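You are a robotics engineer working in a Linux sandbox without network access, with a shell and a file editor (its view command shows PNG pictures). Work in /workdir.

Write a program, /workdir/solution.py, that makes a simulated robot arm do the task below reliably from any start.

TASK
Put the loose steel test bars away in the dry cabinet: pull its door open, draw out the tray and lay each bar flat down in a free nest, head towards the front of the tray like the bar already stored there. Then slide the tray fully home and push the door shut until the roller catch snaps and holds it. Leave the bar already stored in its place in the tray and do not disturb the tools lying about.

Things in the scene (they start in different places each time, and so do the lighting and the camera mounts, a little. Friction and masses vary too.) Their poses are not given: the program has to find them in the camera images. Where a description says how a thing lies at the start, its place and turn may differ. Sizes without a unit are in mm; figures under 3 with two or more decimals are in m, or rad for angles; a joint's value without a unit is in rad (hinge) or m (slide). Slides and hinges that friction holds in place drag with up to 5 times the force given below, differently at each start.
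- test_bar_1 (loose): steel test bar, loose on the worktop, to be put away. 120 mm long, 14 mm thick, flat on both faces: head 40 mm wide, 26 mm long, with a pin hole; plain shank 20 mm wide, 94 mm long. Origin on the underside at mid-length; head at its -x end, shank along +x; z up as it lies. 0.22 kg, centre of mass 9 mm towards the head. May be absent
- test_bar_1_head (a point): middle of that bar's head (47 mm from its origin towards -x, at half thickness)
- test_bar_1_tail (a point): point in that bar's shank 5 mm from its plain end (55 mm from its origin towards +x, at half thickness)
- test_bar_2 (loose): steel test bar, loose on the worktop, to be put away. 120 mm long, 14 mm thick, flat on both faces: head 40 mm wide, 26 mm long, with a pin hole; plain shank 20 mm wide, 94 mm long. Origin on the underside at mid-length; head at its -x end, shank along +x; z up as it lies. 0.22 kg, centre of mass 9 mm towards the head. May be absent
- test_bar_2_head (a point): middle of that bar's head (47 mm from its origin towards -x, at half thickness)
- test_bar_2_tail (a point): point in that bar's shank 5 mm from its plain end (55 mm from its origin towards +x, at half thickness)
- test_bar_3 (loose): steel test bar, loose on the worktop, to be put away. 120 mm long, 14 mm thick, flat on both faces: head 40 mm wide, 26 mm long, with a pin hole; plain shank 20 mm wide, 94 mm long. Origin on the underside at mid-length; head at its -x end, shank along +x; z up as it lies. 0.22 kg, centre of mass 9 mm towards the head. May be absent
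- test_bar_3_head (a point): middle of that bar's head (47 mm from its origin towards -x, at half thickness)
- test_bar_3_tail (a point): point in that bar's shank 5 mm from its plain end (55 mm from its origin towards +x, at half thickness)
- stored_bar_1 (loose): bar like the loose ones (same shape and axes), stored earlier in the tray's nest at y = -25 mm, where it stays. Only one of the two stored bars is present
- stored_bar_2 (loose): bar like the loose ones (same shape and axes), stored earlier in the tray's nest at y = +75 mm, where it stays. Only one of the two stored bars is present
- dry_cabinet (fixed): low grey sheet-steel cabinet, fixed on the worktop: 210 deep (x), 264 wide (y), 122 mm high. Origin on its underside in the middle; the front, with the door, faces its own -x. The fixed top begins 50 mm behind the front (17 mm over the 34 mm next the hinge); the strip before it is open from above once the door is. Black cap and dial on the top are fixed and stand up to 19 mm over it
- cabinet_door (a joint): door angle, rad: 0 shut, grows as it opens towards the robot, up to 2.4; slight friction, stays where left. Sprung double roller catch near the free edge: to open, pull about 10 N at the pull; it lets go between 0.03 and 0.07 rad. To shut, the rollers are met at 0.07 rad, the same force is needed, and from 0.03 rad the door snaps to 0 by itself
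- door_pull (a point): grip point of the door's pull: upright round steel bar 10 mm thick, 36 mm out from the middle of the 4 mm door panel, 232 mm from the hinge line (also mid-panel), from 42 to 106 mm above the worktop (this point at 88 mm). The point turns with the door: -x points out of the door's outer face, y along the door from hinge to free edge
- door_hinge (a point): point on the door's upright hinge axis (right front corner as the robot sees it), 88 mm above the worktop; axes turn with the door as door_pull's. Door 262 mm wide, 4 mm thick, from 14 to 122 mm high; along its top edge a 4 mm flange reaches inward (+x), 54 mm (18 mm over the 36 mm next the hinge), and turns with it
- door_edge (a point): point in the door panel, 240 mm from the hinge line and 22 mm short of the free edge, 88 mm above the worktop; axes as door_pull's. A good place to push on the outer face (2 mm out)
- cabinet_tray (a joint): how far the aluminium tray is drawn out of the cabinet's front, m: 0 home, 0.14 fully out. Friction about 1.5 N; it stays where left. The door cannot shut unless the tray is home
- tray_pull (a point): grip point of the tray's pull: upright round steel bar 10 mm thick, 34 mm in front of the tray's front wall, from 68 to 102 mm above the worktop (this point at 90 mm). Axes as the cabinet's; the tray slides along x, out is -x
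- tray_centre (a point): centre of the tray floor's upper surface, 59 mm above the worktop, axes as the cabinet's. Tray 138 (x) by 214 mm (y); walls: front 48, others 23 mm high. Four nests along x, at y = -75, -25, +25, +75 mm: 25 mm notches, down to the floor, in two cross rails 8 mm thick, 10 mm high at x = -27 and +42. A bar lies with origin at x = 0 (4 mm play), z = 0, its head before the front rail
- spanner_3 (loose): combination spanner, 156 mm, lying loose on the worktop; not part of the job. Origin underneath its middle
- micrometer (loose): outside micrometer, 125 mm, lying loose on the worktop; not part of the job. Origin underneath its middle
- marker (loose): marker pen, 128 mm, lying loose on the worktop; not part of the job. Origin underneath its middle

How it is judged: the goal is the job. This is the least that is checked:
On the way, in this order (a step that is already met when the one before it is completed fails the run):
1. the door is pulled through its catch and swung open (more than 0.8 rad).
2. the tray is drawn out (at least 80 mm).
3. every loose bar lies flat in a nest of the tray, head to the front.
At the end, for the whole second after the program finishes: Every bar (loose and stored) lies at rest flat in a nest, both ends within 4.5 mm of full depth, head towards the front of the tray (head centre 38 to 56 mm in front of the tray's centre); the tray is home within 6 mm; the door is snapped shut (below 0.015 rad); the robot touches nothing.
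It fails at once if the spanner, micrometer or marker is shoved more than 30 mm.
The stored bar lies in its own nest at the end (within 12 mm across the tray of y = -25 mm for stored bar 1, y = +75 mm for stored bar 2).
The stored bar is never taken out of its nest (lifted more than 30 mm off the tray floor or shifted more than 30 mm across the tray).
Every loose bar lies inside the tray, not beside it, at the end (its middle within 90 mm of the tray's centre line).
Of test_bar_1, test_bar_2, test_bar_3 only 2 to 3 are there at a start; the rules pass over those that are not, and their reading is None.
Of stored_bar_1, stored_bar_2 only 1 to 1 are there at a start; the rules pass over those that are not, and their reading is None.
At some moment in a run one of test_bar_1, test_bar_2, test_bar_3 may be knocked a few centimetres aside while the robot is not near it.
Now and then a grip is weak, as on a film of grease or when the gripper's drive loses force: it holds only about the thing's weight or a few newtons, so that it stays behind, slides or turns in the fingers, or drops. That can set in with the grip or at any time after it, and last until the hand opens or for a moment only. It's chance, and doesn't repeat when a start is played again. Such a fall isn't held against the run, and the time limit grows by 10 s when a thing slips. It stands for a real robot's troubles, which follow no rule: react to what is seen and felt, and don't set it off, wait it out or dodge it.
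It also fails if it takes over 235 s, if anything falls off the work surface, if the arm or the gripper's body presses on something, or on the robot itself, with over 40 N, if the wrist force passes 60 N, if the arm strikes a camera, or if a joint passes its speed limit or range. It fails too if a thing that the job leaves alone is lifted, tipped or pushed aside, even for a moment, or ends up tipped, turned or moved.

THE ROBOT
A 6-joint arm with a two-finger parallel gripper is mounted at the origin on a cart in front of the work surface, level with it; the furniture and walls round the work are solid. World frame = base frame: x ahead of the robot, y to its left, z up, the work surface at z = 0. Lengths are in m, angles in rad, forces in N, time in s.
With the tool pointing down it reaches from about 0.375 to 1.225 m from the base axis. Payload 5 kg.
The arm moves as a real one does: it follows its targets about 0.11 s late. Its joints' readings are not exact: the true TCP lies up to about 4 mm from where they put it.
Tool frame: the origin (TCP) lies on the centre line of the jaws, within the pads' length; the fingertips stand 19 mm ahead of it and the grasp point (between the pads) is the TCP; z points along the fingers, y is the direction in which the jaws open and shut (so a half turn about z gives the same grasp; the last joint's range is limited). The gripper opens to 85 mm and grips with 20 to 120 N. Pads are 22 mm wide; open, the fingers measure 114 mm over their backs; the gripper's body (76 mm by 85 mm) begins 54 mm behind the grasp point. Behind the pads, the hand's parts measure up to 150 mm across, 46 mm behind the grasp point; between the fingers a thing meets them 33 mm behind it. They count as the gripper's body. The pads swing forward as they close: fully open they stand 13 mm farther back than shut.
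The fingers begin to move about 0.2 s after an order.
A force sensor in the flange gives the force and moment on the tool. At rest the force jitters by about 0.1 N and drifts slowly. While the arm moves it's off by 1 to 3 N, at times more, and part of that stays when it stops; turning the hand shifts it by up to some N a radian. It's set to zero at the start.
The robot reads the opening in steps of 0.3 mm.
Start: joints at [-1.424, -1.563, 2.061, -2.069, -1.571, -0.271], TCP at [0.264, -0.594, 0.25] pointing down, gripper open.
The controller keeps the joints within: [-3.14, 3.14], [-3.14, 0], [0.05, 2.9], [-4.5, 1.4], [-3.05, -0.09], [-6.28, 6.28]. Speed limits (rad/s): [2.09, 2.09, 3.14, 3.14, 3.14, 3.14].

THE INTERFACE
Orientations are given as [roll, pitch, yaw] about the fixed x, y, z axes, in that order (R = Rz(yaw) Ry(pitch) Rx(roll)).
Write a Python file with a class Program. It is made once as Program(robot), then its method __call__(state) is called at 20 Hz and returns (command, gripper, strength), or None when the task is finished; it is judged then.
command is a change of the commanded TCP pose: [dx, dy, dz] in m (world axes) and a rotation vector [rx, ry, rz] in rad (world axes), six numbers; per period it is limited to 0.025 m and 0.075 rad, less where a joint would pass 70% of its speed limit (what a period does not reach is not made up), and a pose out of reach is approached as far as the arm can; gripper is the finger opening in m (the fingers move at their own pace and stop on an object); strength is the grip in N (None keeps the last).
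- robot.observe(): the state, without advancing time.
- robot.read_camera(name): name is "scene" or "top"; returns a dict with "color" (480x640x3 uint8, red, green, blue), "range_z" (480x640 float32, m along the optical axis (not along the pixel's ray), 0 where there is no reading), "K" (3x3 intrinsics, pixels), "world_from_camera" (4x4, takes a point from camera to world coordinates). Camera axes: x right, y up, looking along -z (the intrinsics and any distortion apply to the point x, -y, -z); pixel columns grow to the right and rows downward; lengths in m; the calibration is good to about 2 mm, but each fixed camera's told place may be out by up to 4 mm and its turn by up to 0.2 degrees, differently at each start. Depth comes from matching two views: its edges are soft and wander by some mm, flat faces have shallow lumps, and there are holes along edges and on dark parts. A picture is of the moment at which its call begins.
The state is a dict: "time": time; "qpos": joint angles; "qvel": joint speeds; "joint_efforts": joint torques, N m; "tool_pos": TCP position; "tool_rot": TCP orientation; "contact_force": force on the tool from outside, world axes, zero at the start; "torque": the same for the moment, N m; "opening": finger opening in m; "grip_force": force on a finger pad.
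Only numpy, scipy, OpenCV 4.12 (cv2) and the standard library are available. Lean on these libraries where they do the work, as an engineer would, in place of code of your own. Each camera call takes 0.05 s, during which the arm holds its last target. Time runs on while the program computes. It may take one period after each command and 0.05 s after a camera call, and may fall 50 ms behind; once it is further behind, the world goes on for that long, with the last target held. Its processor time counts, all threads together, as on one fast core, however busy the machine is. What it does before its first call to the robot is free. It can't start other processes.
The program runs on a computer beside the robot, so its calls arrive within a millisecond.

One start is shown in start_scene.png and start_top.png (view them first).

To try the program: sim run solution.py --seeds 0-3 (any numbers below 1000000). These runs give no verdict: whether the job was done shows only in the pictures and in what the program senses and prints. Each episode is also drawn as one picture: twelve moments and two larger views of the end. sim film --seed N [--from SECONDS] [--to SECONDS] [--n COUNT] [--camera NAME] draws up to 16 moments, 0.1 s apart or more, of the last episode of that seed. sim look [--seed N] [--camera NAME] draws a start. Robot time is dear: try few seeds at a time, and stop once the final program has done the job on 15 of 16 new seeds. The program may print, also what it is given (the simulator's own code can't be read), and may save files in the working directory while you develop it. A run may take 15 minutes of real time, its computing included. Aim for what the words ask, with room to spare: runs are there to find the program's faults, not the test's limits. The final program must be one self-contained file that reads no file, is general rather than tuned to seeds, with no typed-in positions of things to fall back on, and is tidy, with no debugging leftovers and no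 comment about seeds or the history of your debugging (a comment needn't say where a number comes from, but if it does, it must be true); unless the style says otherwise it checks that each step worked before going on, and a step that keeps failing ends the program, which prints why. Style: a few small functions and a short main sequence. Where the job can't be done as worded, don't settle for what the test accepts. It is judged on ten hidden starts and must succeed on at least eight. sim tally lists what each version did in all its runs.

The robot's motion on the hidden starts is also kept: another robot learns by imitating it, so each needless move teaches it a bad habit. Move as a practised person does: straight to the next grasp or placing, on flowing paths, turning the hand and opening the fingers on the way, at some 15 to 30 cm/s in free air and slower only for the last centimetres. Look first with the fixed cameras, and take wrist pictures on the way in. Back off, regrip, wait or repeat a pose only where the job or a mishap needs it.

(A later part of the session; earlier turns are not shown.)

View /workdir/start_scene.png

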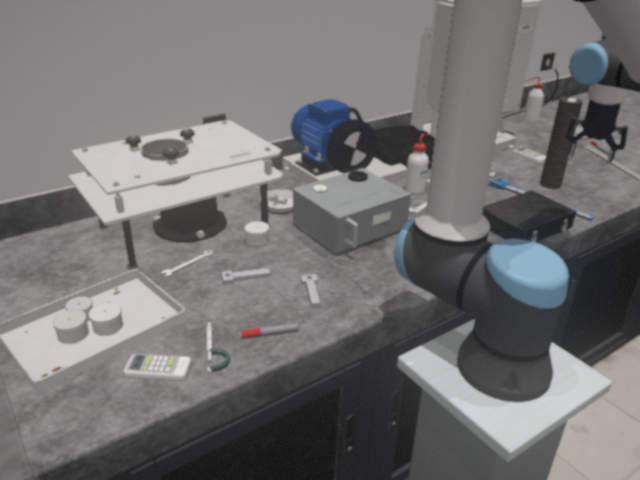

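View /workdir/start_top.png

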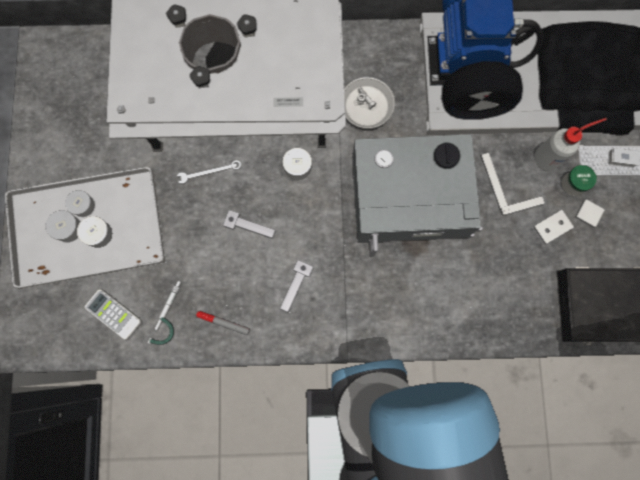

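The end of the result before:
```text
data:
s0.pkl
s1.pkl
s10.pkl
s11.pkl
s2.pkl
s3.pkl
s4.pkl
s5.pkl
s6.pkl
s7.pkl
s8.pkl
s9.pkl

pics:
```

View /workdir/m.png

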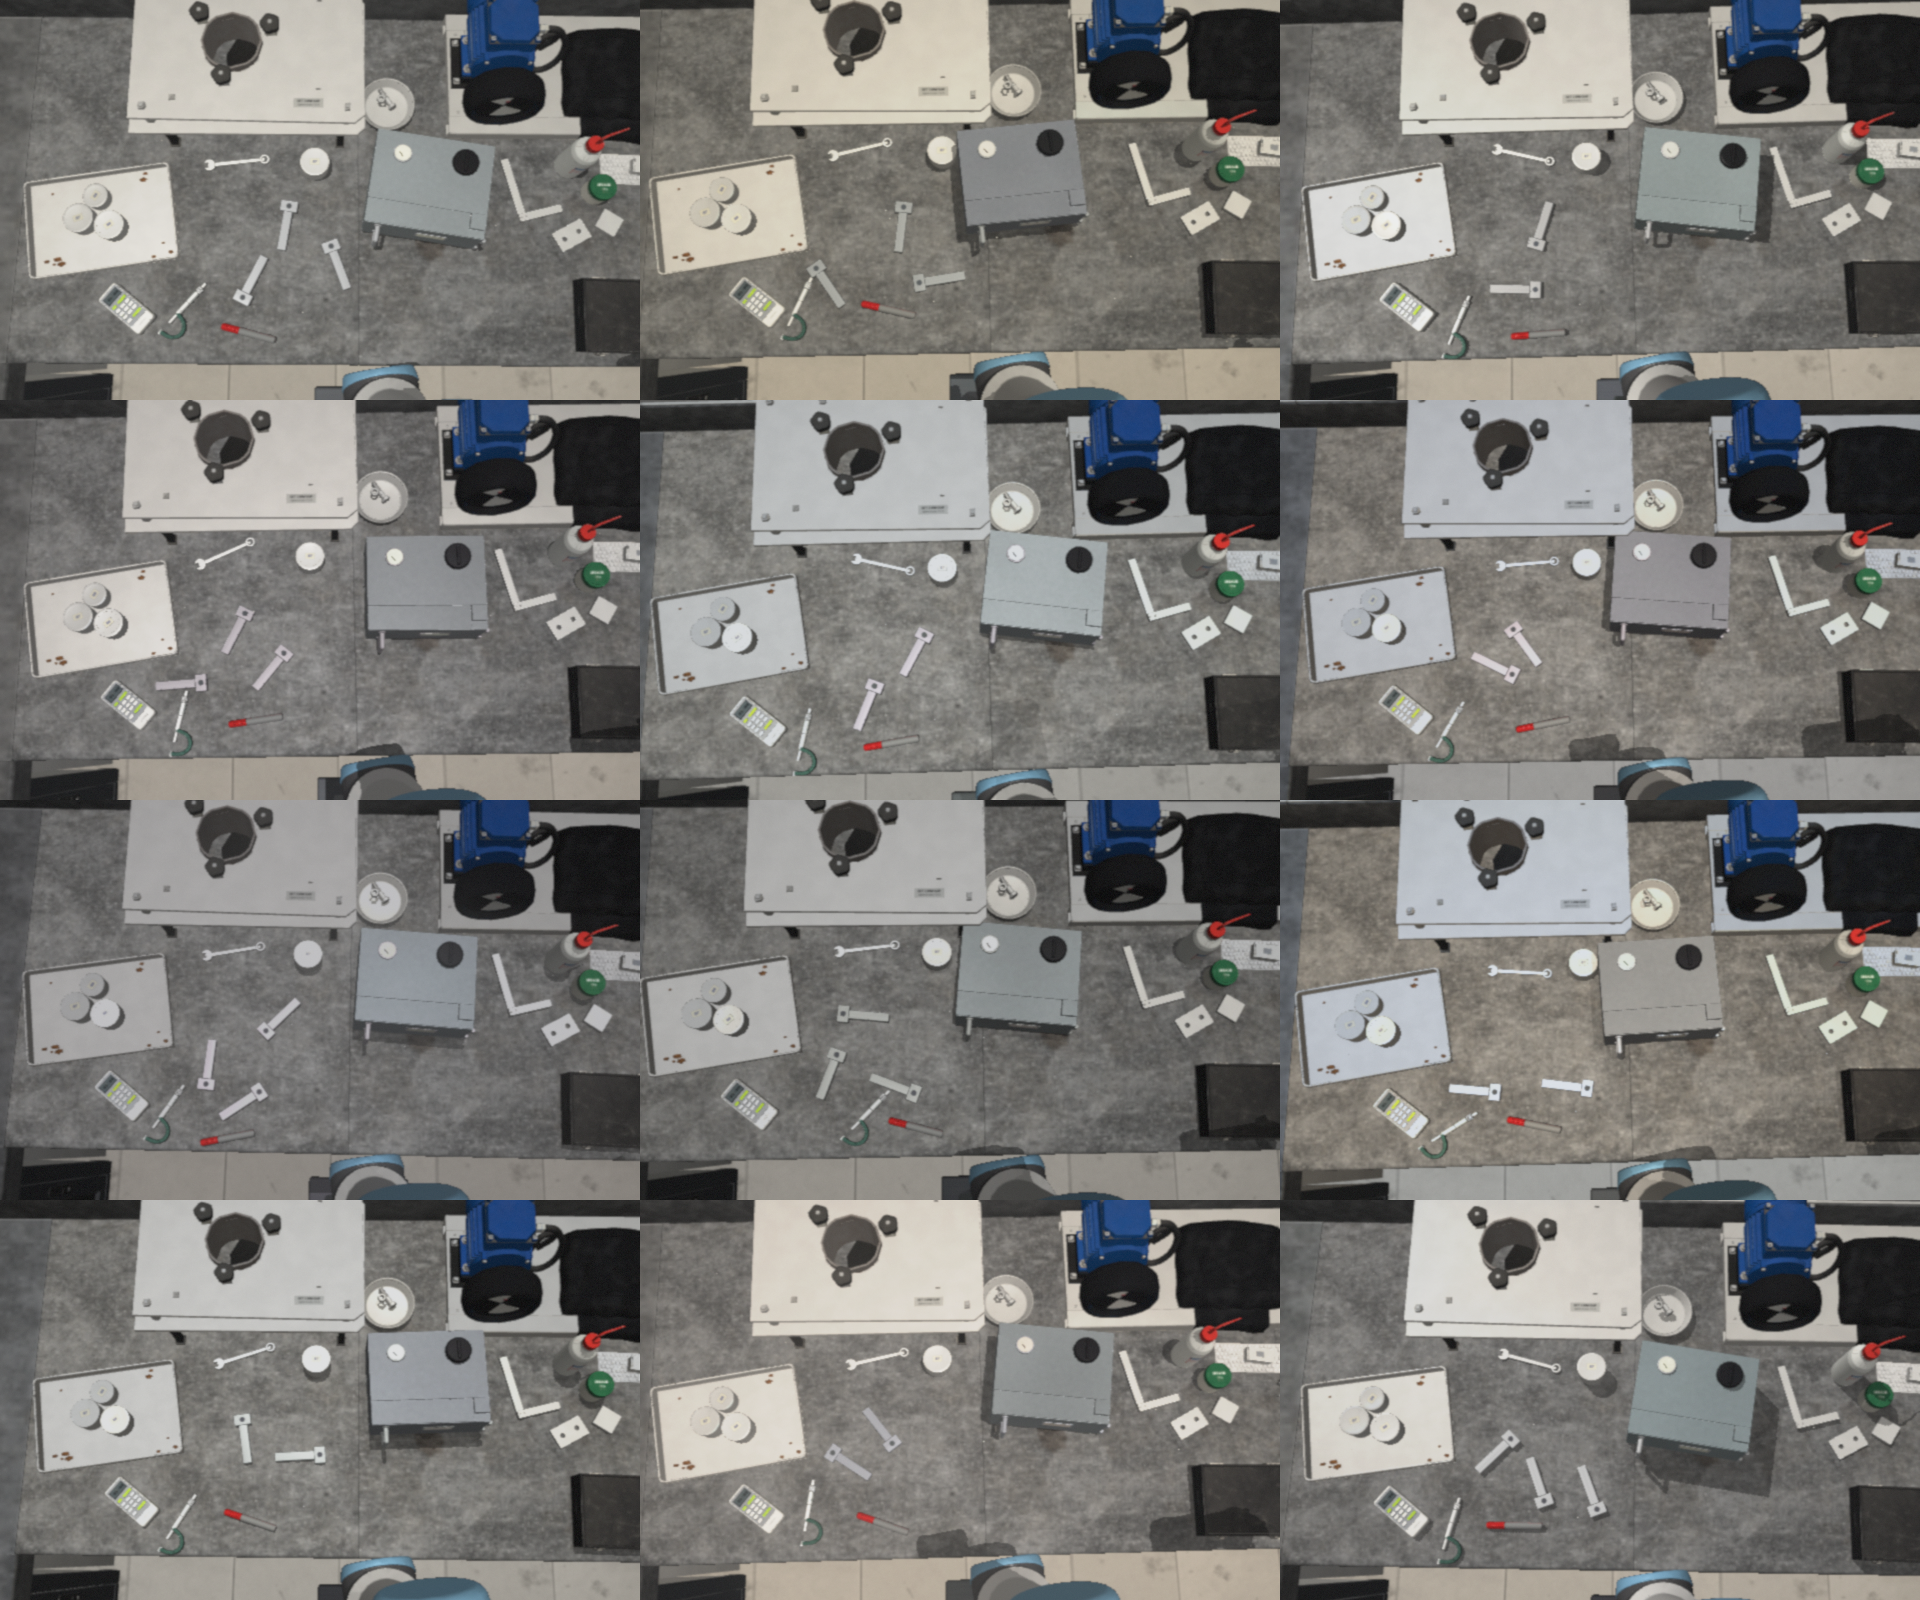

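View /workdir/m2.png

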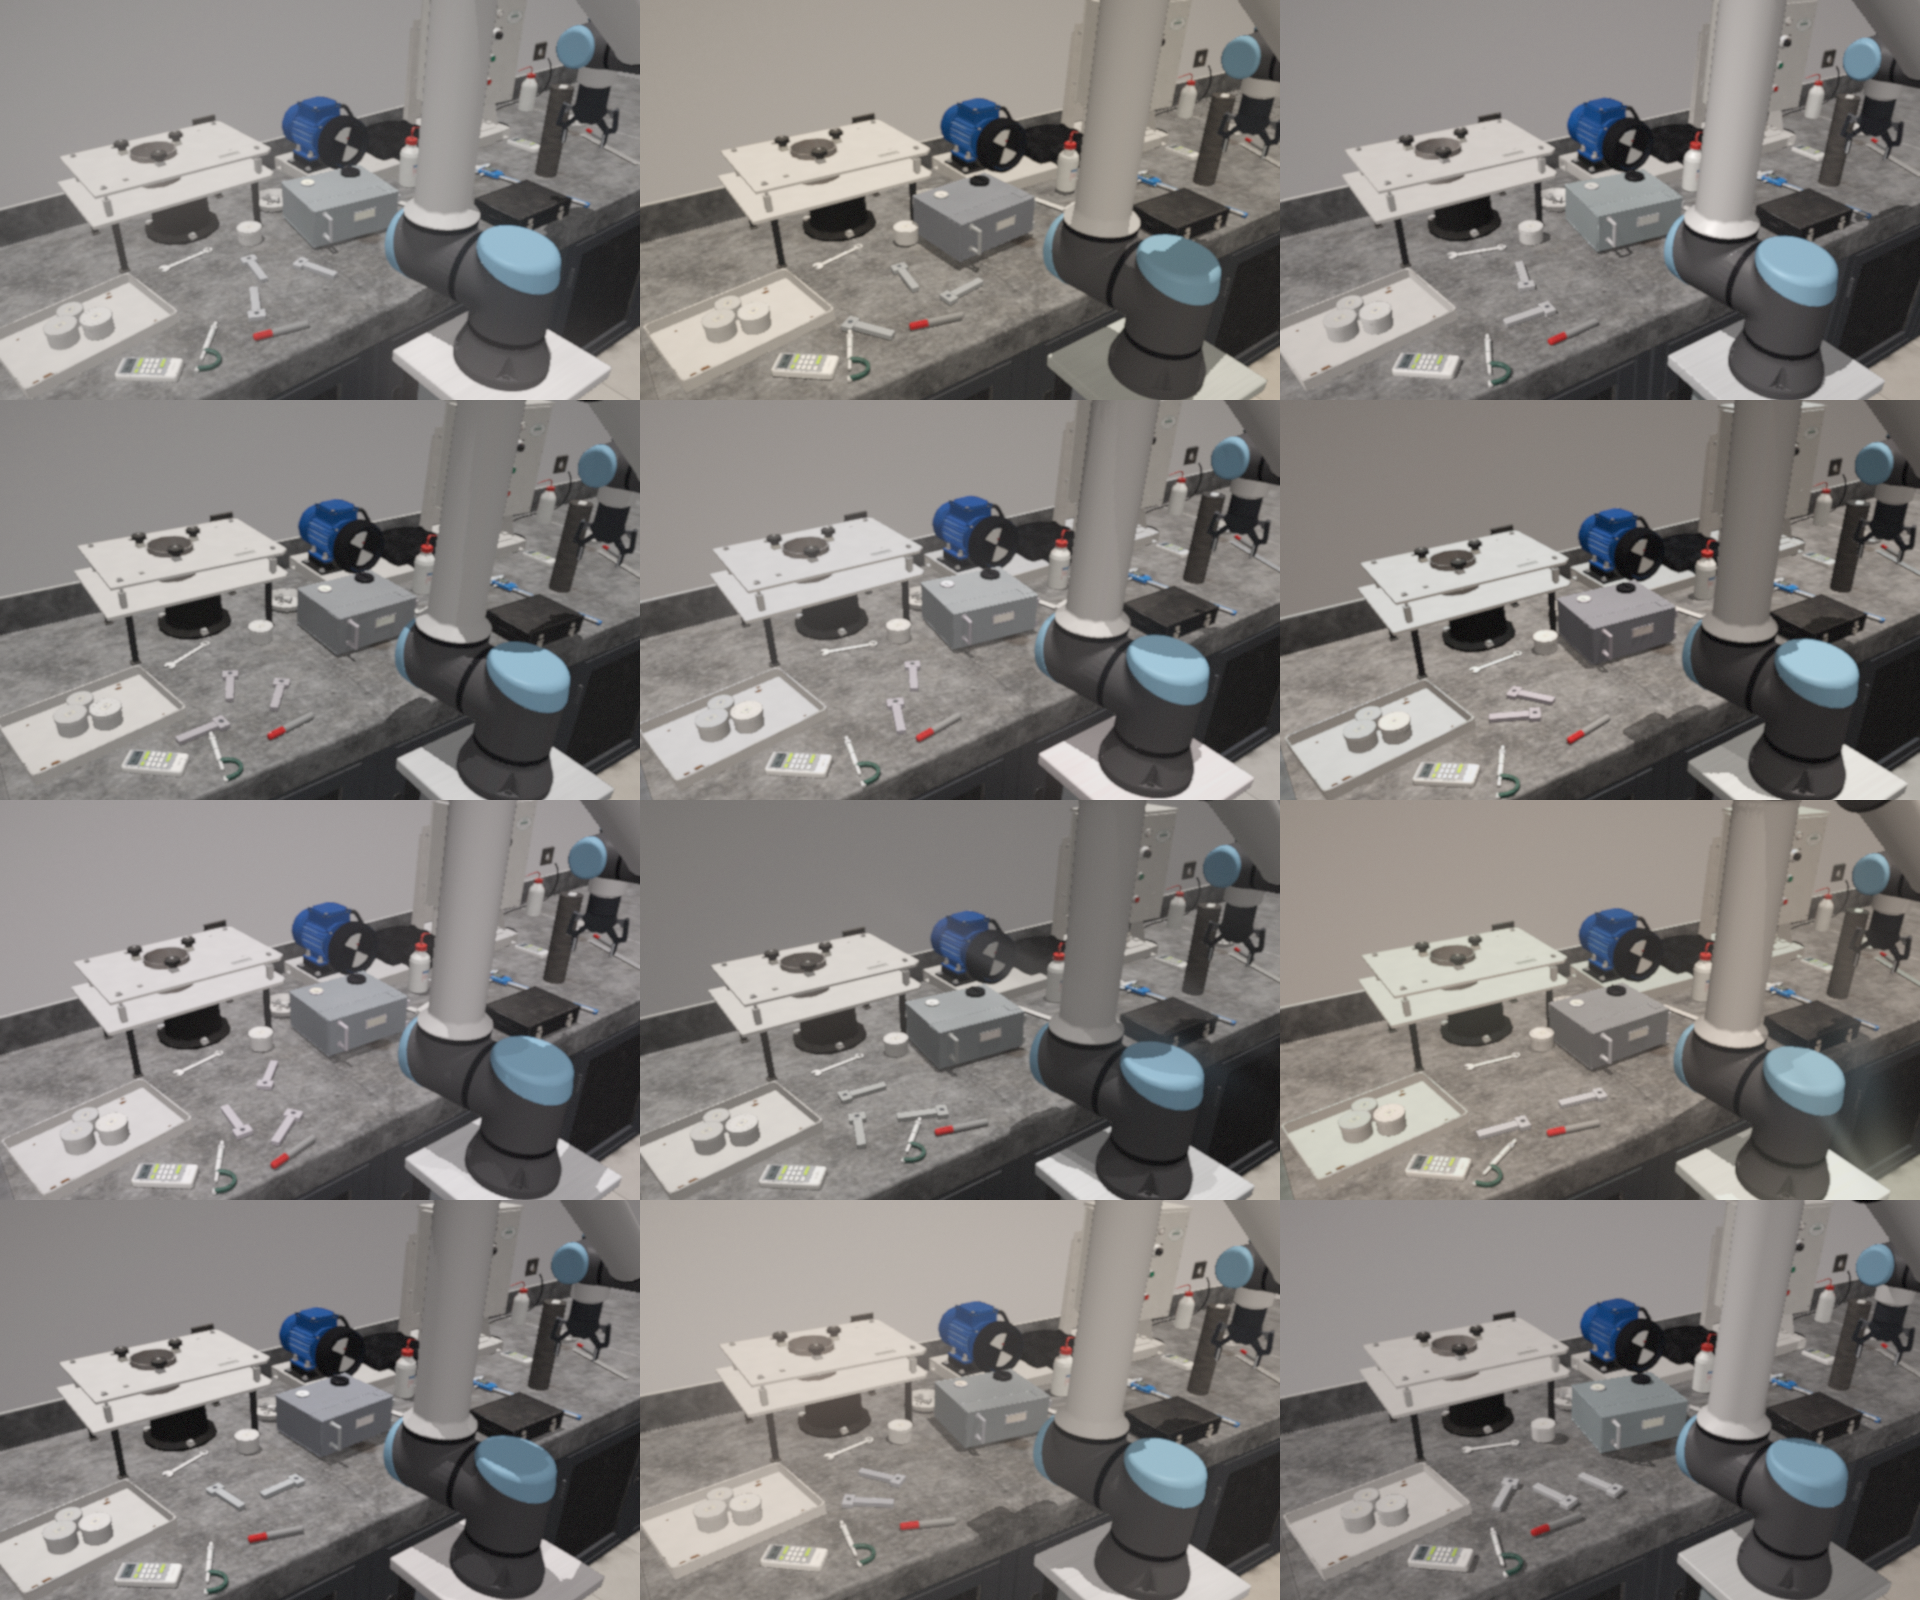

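```bash
cd /workdir; cat > v.py <<'E'
import pickle,cv2,numpy as np
def load(s): return pickle.load(open(f'data/s{s}.pkl','rb'))
def cloud(c):
    K=c['K'];z=c['range_z'];v,u=np.mgrid[:480,:640]
    p=np.stack([(u-K[0,2])/K[0,0]*z,-(v-K[1,2])/K[1,1]*z,-z],-1)
    T=c['world_from_camera'];w=p@T[:3,:3].T+T[:3,3];w[z==0]=np.nan
    return w
def hm(h,lo,hi):
    im=cv2.applyColorMap(np.clip((np.nan_to_num(h)-lo)/(hi-lo)*255,0,255).astype(np.uint8),cv2.COLORMAP_TURBO);im[np.isnan(h)]=0;return im
def up(im,k): return cv2.resize(im,None,fx=k,fy=k,interpolation=cv2.INTER_NEAREST)
E
python3 - <<'E'
from v import *
rows=[]
for s in (1,7,10):
    d=load(s);c=d['top'][0];w=cloud(c)
    ws=np.nanmean([cloud(c) for c in d['top']],0)
    sl=np.s_[110:360,130:500]
    rows.append(np.hstack([c['color'][sl][...,::-1],hm(w[sl][...,2],-.01,.025),hm(ws[sl][...,2],-.01,.025),hm(ws[sl][...,2],.1,.14)]))
    print(np.nanstd(cloud(d['top'][0])[270:340,360:450,2]-cloud(d['top'][1])[270:340,360:450,2]),np.nanstd(w[270:340,360:450,2]),np.nanmean(w[270:340,360:450,2]))
cv2.imwrite('m.png',cv2.resize(np.vstack(rows),None,fx=1.4,fy=1.4))
E
```

View /workdir/m.png

```text
0.004139140711082063 0.003218693505523576 -0.0012000623757210845
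0.00417818979305346 0.003244764197010704 0.002092517248407401
0.0042961686408635145 0.0033298542975453236 -0.0009796527286794917
<stdin>:5: RuntimeWarning: Mean of empty slice
```

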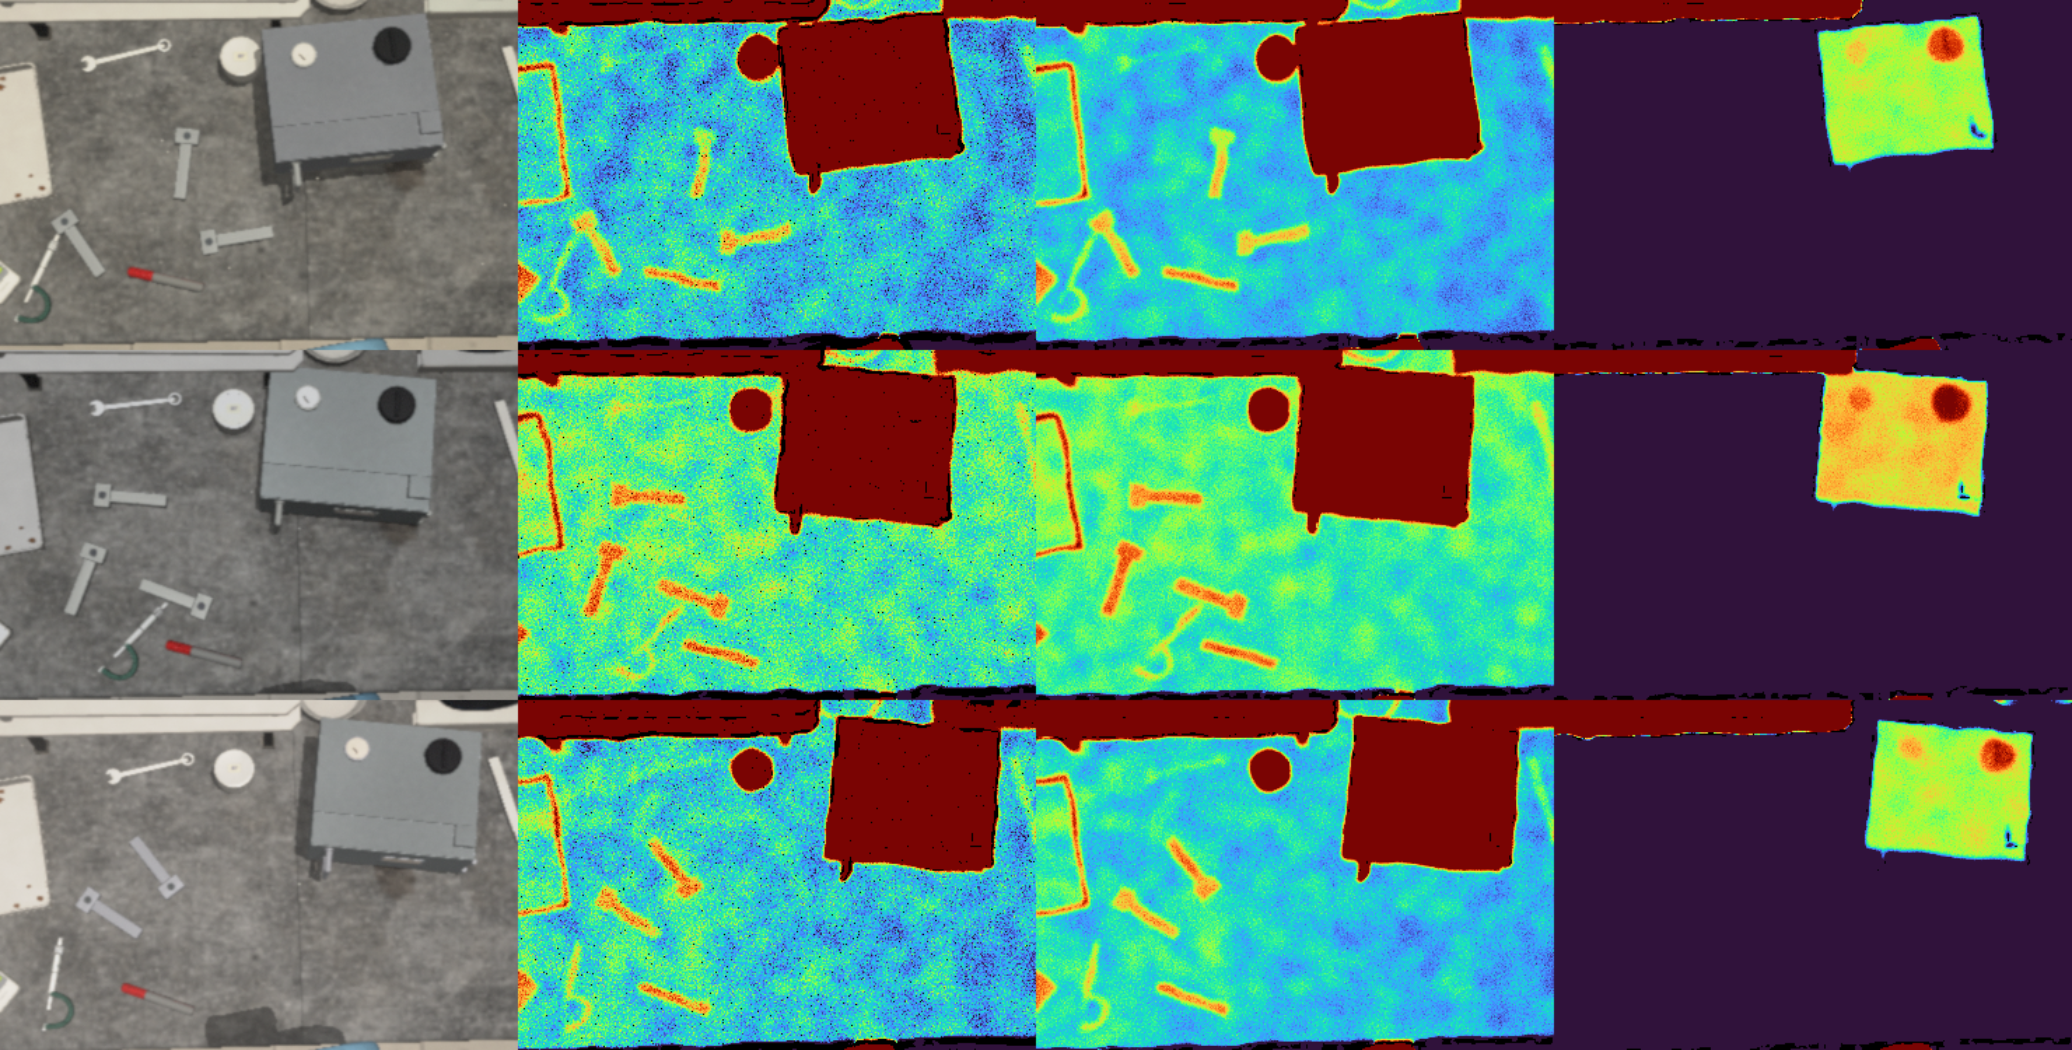

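```bash
cd /workdir; cat >> v.py <<'E'
def ortho(c,z,x0,x1,y0,y1,res,img=None,pose=(0,0,0)):
    X,Y=np.meshgrid(np.arange(x1,x0,-res),np.arange(y1,y0,-res),indexing='ij')
    cs,sn=np.cos(pose[2]),np.sin(pose[2])
    P=np.stack([pose[0]+cs*X-sn*Y,pose[1]+sn*X+cs*Y,np.full_like(X,z)],-1);T=c['world_from_camera'];K=c['K']
    p=(P-T[:3,3])@T[:3,:3]
    u=K[0,0]*p[...,0]/-p[...,2]+K[0,2];v=K[1,1]*p[...,1]/p[...,2]+K[1,2]
    return cv2.remap(c['color'][...,::-1] if img is None else img,u.astype('f4'),v.astype('f4'),cv2.INTER_CUBIC)
E
python3 - <<'E'
from v import *
import warnings;warnings.simplefilter('ignore')
ims=[]
for s in range(12):
    d=load(s);c=d['top'][0]
    if s==0: print(c.keys())
    w=np.nanmean([cloud(c) for c in d['top']],0)
    m=(abs(w[...,2])<.008)&(w[...,0]>.3)
    P=w[m];A=np.c_[P[:,:2]-[.5,0.1],np.ones(len(P))];co=np.linalg.lstsq(A,P[:,2],rcond=None)[0]
    h=w[...,2]-((w[...,0]-.5)*co[0]+(w[...,1]-.1)*co[1]+co[2])
    m=(abs(h-.122)<.012).astype('u1');m=cv2.morphologyEx(m,cv2.MORPH_OPEN,np.ones((7,7)))
    n,l,st,_=cv2.connectedComponentsWithStats(m);k=1+st[1:,4].argmax()
    r=cv2.minAreaRect(w[l==k][:,:2].astype('f4'))
    print(s,(co*1e3).round(1),np.round(r[0],3),np.round(r[1],3),round(r[2],1),np.median(h[l==k]).round(4))
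    a=np.radians((r[2]+45)%90-45)
    if s<6: ims.append(ortho(c,.122,-.2,.14,-.17,.17,.0006,pose=(*r[0],a)))
    if s==0: H=[]
    H.append(h)
cv2.imwrite('m.png',np.vstack([np.hstack(ims[:3]),np.hstack(ims[3:])]))
cv2.imwrite('m2.png',np.vstack([np.hstack([hm(H[0],-.006,.006),hm(H[7],-.006,.006)]),np.hstack([hm(H[0],0,.15),hm(H[7],0,.4)])]))
w=cloud(load(0)['top'][0]); print(w[315,580],w[290,590],w[345,580],w[355,400],w[200,520])
E
```

View /workdir/m.png

View /workdir/m2.png

```text
dict_keys(['color', 'range_z', 'K', 'world_from_camera'])
0 [-0.1  0.   1.6] [ 0.664 -0.086] [0.264 0.221] 80.6 0.1214
1 [-0.5  2.1 -0.4] [ 0.653 -0.001] [0.219 0.26 ] 5.1 0.1211
2 [2.2 1.5 0.6] [ 0.653 -0.082] [0.26 0.22] 82.2 0.1217
3 [-1.2 -1.3  5.8] [ 0.645 -0.094] [0.262 0.218] 88.9 0.1224
4 [-2.1 -0.2  2.6] [ 0.662 -0.058] [0.258 0.217] 81.9 0.1212
5 [-0.6 -0.  -1.8] [ 0.665 -0.023] [0.256 0.218] 85.6 0.1213
6 [ 1.3 -1.6 -1.3] [ 0.66  -0.081] [0.262 0.221] 87.3 0.1214
7 [3.  1.2 3.3] [ 0.661 -0.011] [0.26  0.218] 84.6 0.1221
8 [-1.   0.6 -0.8] [ 0.651 -0.004] [0.22  0.262] 2.6 0.1213
9 [ 1.  -0.4 -3.7] [ 0.676 -0.084] [0.221 0.266] 3.2 0.1213
10 [0.3 3.2 0.3] [ 0.669 -0.093] [0.259 0.218] 83.2 0.1209
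11 [-1.4 -0.6 -2.3] [ 0.64 -0.06] [0.262 0.219] 81.1 0.1212
[ 0.38022818 -0.43280833  0.03817393] [ 0.4348723  -0.45102453  0.05758895] [ 0.31350146 -0.42750945  0.03892048] [ 0.28968518 -0.02922586  0.00225431] [ 0.65536916 -0.32302316  0.00664761]
```

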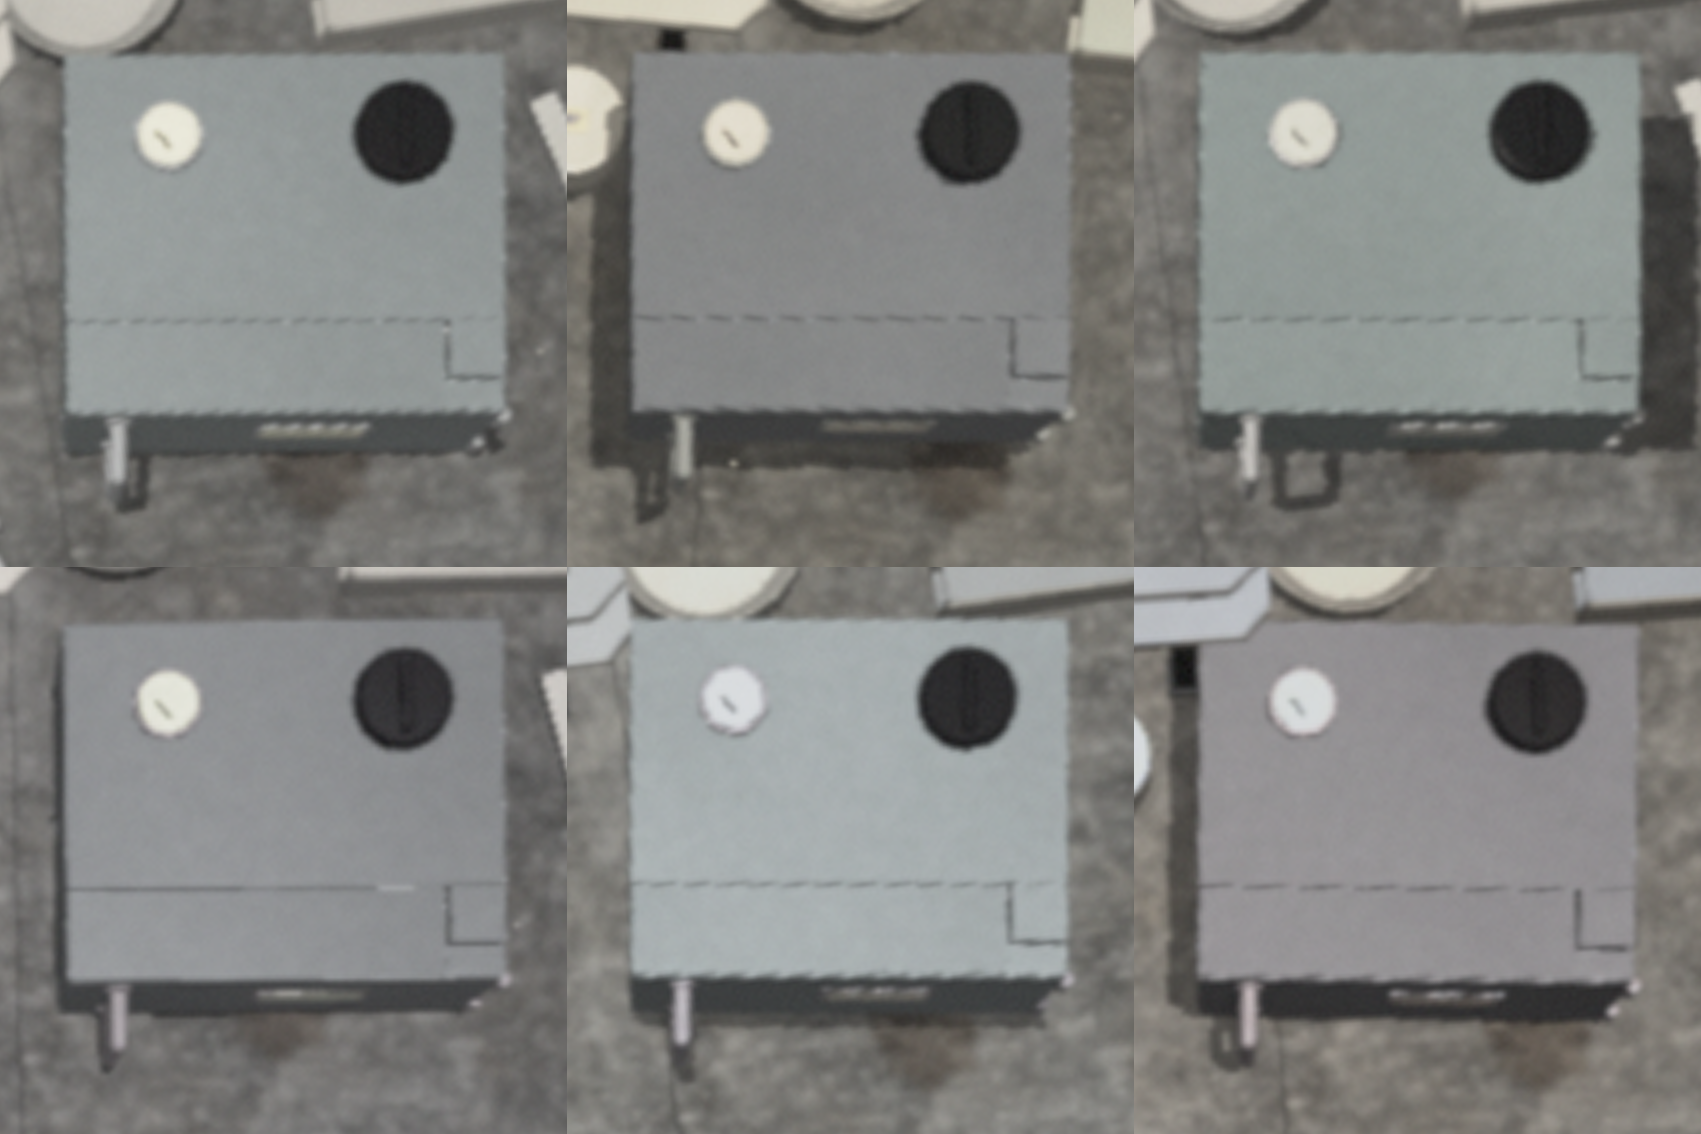

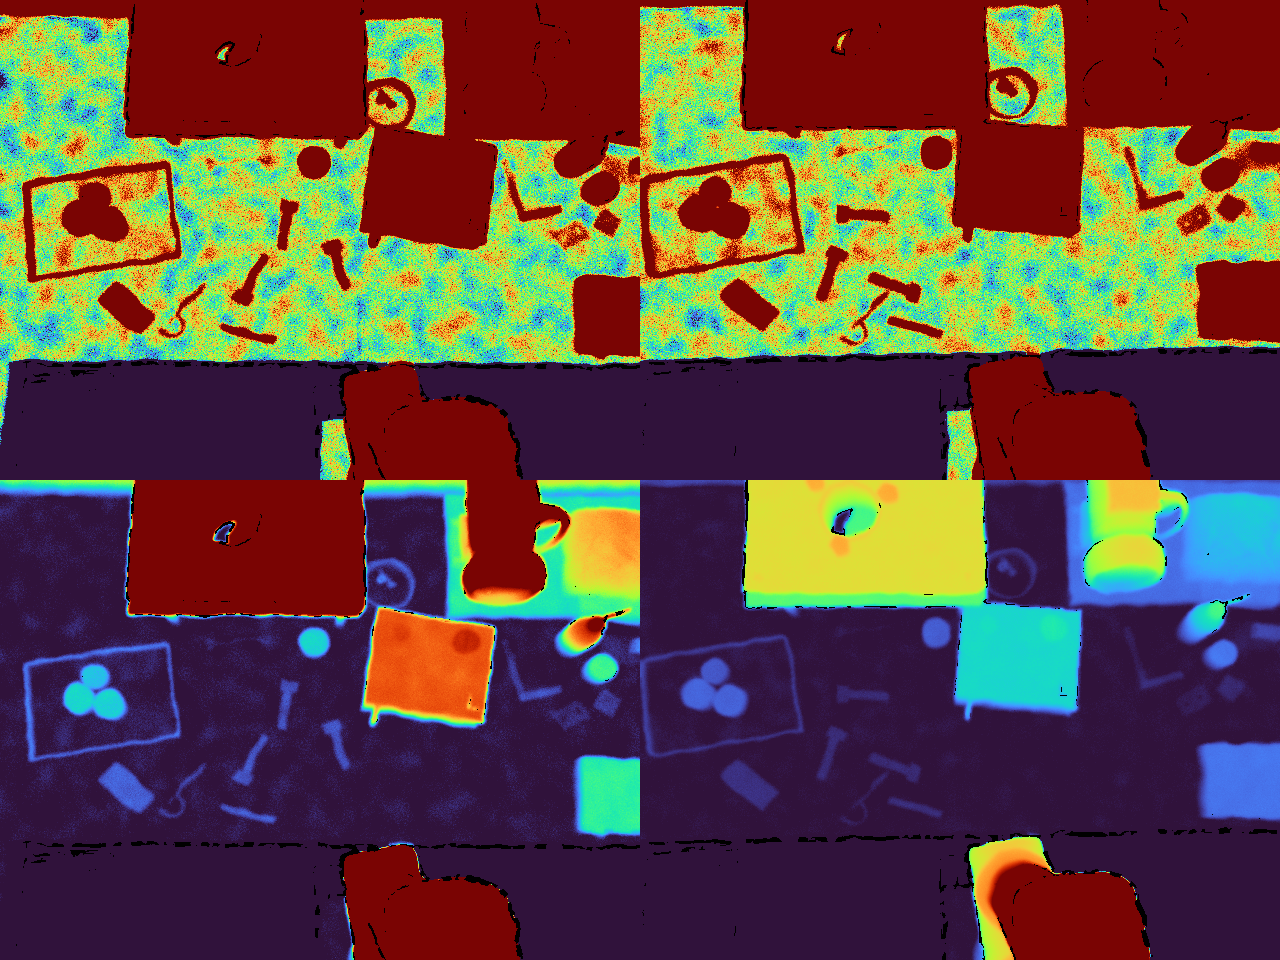

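```bash
cd /workdir; cat > perc.py <<'E'
import cv2
import numpy as np
from scipy.spatial.transform import Rotation
cv2.setNumThreads(1)

def wrap(a, period=2*np.pi):
    return (a + period/2) % period - period/2

def to_world(pose, pts):
    c, s = np.cos(pose[2]), np.sin(pose[2])
    return np.asarray(pts) @ np.array([[c, s], [-s, c]]) + pose[:2]

def to_local(pose, pts):
    c, s = np.cos(pose[2]), np.sin(pose[2])
    return (np.asarray(pts) - pose[:2]) @ np.array([[c, -s], [s, c]])

class View:
    def __init__(self, frame, level=np.eye(4)):
        self.K, self.T = frame["K"], level @ frame["world_from_camera"]
        self.colour = frame["color"].astype(np.float32)
        depth = frame["range_z"]
        valid = (depth > 0).astype(np.float32)
        weight = cv2.GaussianBlur(valid, (5, 5), 1.0)
        self.depth = cv2.GaussianBlur(depth, (5, 5), 1.0) / np.maximum(weight, 1e-6)
        self.depth[weight < 0.1] = np.nan
        self.height = self.points(np.arange(640)[None], np.arange(480)[:, None], 2).astype(np.float32)
    def points(self, u, v, axis=None):
        K, T = self.K, self.T
        if axis is None:
            return np.stack([self.points(u, v, a) for a in range(3)], -1)
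        ray = T[axis, 0]*(u-K[0, 2])/K[0, 0] - T[axis, 1]*(v-K[1, 2])/K[1, 1] - T[axis, 2]
        return T[axis, 3] + ray*self.depth[v, u]
    def sample(self, image, xy, z):
        p = (np.dstack([xy, np.broadcast_to(z, xy.shape[:2])]) - self.T[:3, 3]) @ self.T[:3, :3]
        u = self.K[0, 2] - self.K[0, 0]*p[..., 0]/p[..., 2]
        v = self.K[1, 2] + self.K[1, 1]*p[..., 1]/p[..., 2]
        return cv2.remap(image, u.astype(np.float32), v.astype(np.float32), cv2.INTER_LINEAR, borderMode=cv2.BORDER_REPLICATE)

def levelling(view):
    pts = view.points(np.arange(0, 640, 3)[None], np.arange(0, 480, 3)[:, None]).reshape(-1, 3)
    plane = np.zeros(3)
    A = np.c_[pts[:, :2], np.ones(len(pts))]
    for tol in (0.012, 0.005, 0.003):
        on = np.abs(pts[:, 2] - A @ plane) < tol
        plane = np.linalg.lstsq(A[on], pts[on, 2], rcond=None)[0]
    eye = view.T[:3, 3]
    fix = np.eye(4)
    fix[:3, :3] = Rotation.from_rotvec([-plane[1], plane[0], 0]).as_matrix()
    fix[:3, 3] = eye - fix[:3, :3] @ eye - [0, 0, plane @ [eye[0], eye[1], 1]]
    return fix

def fit_edges(view, pose, edges, z, reach, turn):
    """edges: (n,2,2)"""
    a, b = edges[:, 0], edges[:, 1]
    mid, along = (a+b)/2, (b-a)/np.linalg.norm(b-a, axis=1)[:, None]
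    normal = along @ np.array([[0, 1], [-1, 0]])
    lever = mid[:, 0]*normal[:, 1] - mid[:, 1]*normal[:, 0]
    step = 0.00025
    for shrink in (1, 0.25):
        n = int((1.5*reach + turn*np.abs(lever).max())*shrink/step) + 12
        off = np.arange(-n, n+1)*step
        t = np.linspace(0, 1, 7)
        pts = a[:, None, None] + t[None, :, None, None]*(b-a)[:, None, None] + off[None, None, :, None]*normal[:, None, None]
        strip = view.sample(view.colour, to_world(pose, pts).reshape(-1, len(off), 2), np.repeat(np.broadcast_to(z,len(a)),7)[:,None]).reshape(len(a), 7, -1, 3).mean(1)
        contrast = np.linalg.norm(strip[:, 12:] - strip[:, :-12], axis=2)**0.7
        g = np.linspace(-1, 1, 17)*shrink
        moves = np.stack(np.meshgrid(g*reach, g*reach, g*turn), -1).reshape(-1, 3)
        idx = np.rint(moves @ np.c_[normal, lever].T/step).astype(int) + n - 6
        score = contrast[np.arange(len(a)), idx].mean(1)
        best = moves[score.argmax()]
        pose = np.r_[to_world(pose, best[:2]), pose[2]+best[2]]
    return pose, score.max()

def outline(corners, piece):
    out = []
    for a, b in zip(corners, np.roll(corners, -1, 0)):
        n = max(1, int(np.linalg.norm(np.subtract(b, a))/piece + 0.5))
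        p = np.linspace(a, b, n+1)
        out += list(zip(p[:-1], p[1:]))
    return np.array(out)

CAB = outline(np.array([(-.110, -.132), (.105, -.132), (.105, .132), (-.110, .132)]), 0.04)
def find_cabinet(view):
    mask = (np.abs(view.height - 0.127) < 0.018).astype(np.uint8)
    mask = cv2.morphologyEx(mask, cv2.MORPH_OPEN, np.ones((9, 9)))
    n, labels, stats, _ = cv2.connectedComponentsWithStats(mask)
    for k in 1+np.argsort(-stats[1:, 4]):
        v, u = np.nonzero(labels == k)
        centre, size, angle = cv2.minAreaRect(view.points(u, v)[:, :2].astype(np.float32))
        if np.abs(np.sort(size) - (0.215, 0.264)).max() < 0.02:
            yaw = wrap(np.radians(angle) + (np.pi/2 if size[0] > size[1] else 0), np.pi)
            return fit_edges(view, np.r_[centre, yaw], CAB, 0.122, 0.008, 0.05)[0]
E
python3 - <<'E'
from v import *
from perc import *
import time
ims=[]
for s in range(12):
    d=load(s);r=[]
    for c in d['top'][:3]:
        t=time.time();L=levelling(View(c));t1=time.time();V=View(c,L);t2=time.time();p=find_cabinet(V);r.append(p)
    print(s,np.round(np.array(r)*1e3,1).tolist(),round(t1-t,3),round(t2-t1,3),round(time.time()-t2,3), 'minr',np.linalg.norm(to_world(p,[-.108,-.132]))-.235)
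    c=dict(c,world_from_camera=V.T)
    im=ortho(c,.122,-.2,.14,-.17,.17,.0007,pose=p)
    cv2.rectangle(im,(round(.038/.0007),round(.035/.0007)),(round(.302/.0007),round(.25/.0007)),(0,0,255),1);ims.append(im)
cv2.imwrite('m.png',np.vstack([np.hstack(ims[i:i+4]) for i in (0,4,8)]))
E
```

View /workdir/m.png

```text
0 [[665.2, -87.8, -157.6], [665.2, -87.8, -157.0], [665.0, -87.4, -156.7]] 0.006 0.002 0.006 minr 0.3389835510537488
1 [[657.1, -4.5, 83.1], [656.9, -4.2, 86.6], [657.0, -4.8, 84.7]] 0.005 0.002 0.005 minr 0.3441619538897376
2 [[651.9, -85.6, -136.6], [652.2, -85.1, -137.4], [652.7, -86.0, -135.6]] 0.005 0.002 0.005 minr 0.3302769565981738
3 [[647.2, -90.6, -14.7], [646.9, -90.3, -12.6], [646.9, -90.2, -13.8]] 0.005 0.002 0.005 minr 0.34567542256282713
4 [[668.3, -57.7, -141.7], [668.8, -57.6, -140.0], [668.0, -57.6, -139.7]] 0.005 0.002 0.005 minr 0.3346863447681079
5 [[668.0, -23.0, -86.0], [668.1, -22.8, -83.2], [668.0, -23.4, -87.0]] 0.005 0.002 0.005 minr 0.33290619053592596
6 [[660.5, -78.1, -61.8], [660.4, -78.3, -60.6], [660.9, -78.3, -61.6]] 0.005 0.002 0.005 minr 0.3467277097013498
7 [[659.2, -12.8, -98.0], [659.2, -12.6, -98.2], [658.3, -12.9, -96.4]] 0.005 0.002 0.005 minr 0.31945982216790947
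8 [[654.6, -3.8, 43.9], [654.5, -3.8, 43.3], [654.2, -4.2, 43.0]] 0.005 0.002 0.005 minr 0.3346013184421722
9 [[675.2, -84.2, 39.9], [675.6, -84.5, 38.6], [676.1, -84.5, 40.7]] 0.005 0.002 0.005 minr 0.37955164963748567
10 [[671.6, -98.0, -124.0], [671.9, -97.7, -123.5], [672.4, -98.1, -121.5]] 0.004 0.002 0.005 minr 0.3551854409994556
11 [[646.1, -60.5, -153.5], [645.6, -60.3, -152.3], [645.6, -60.0, -151.9]] 0.005 0.002 0.005 minr 0.31228274923113597
```

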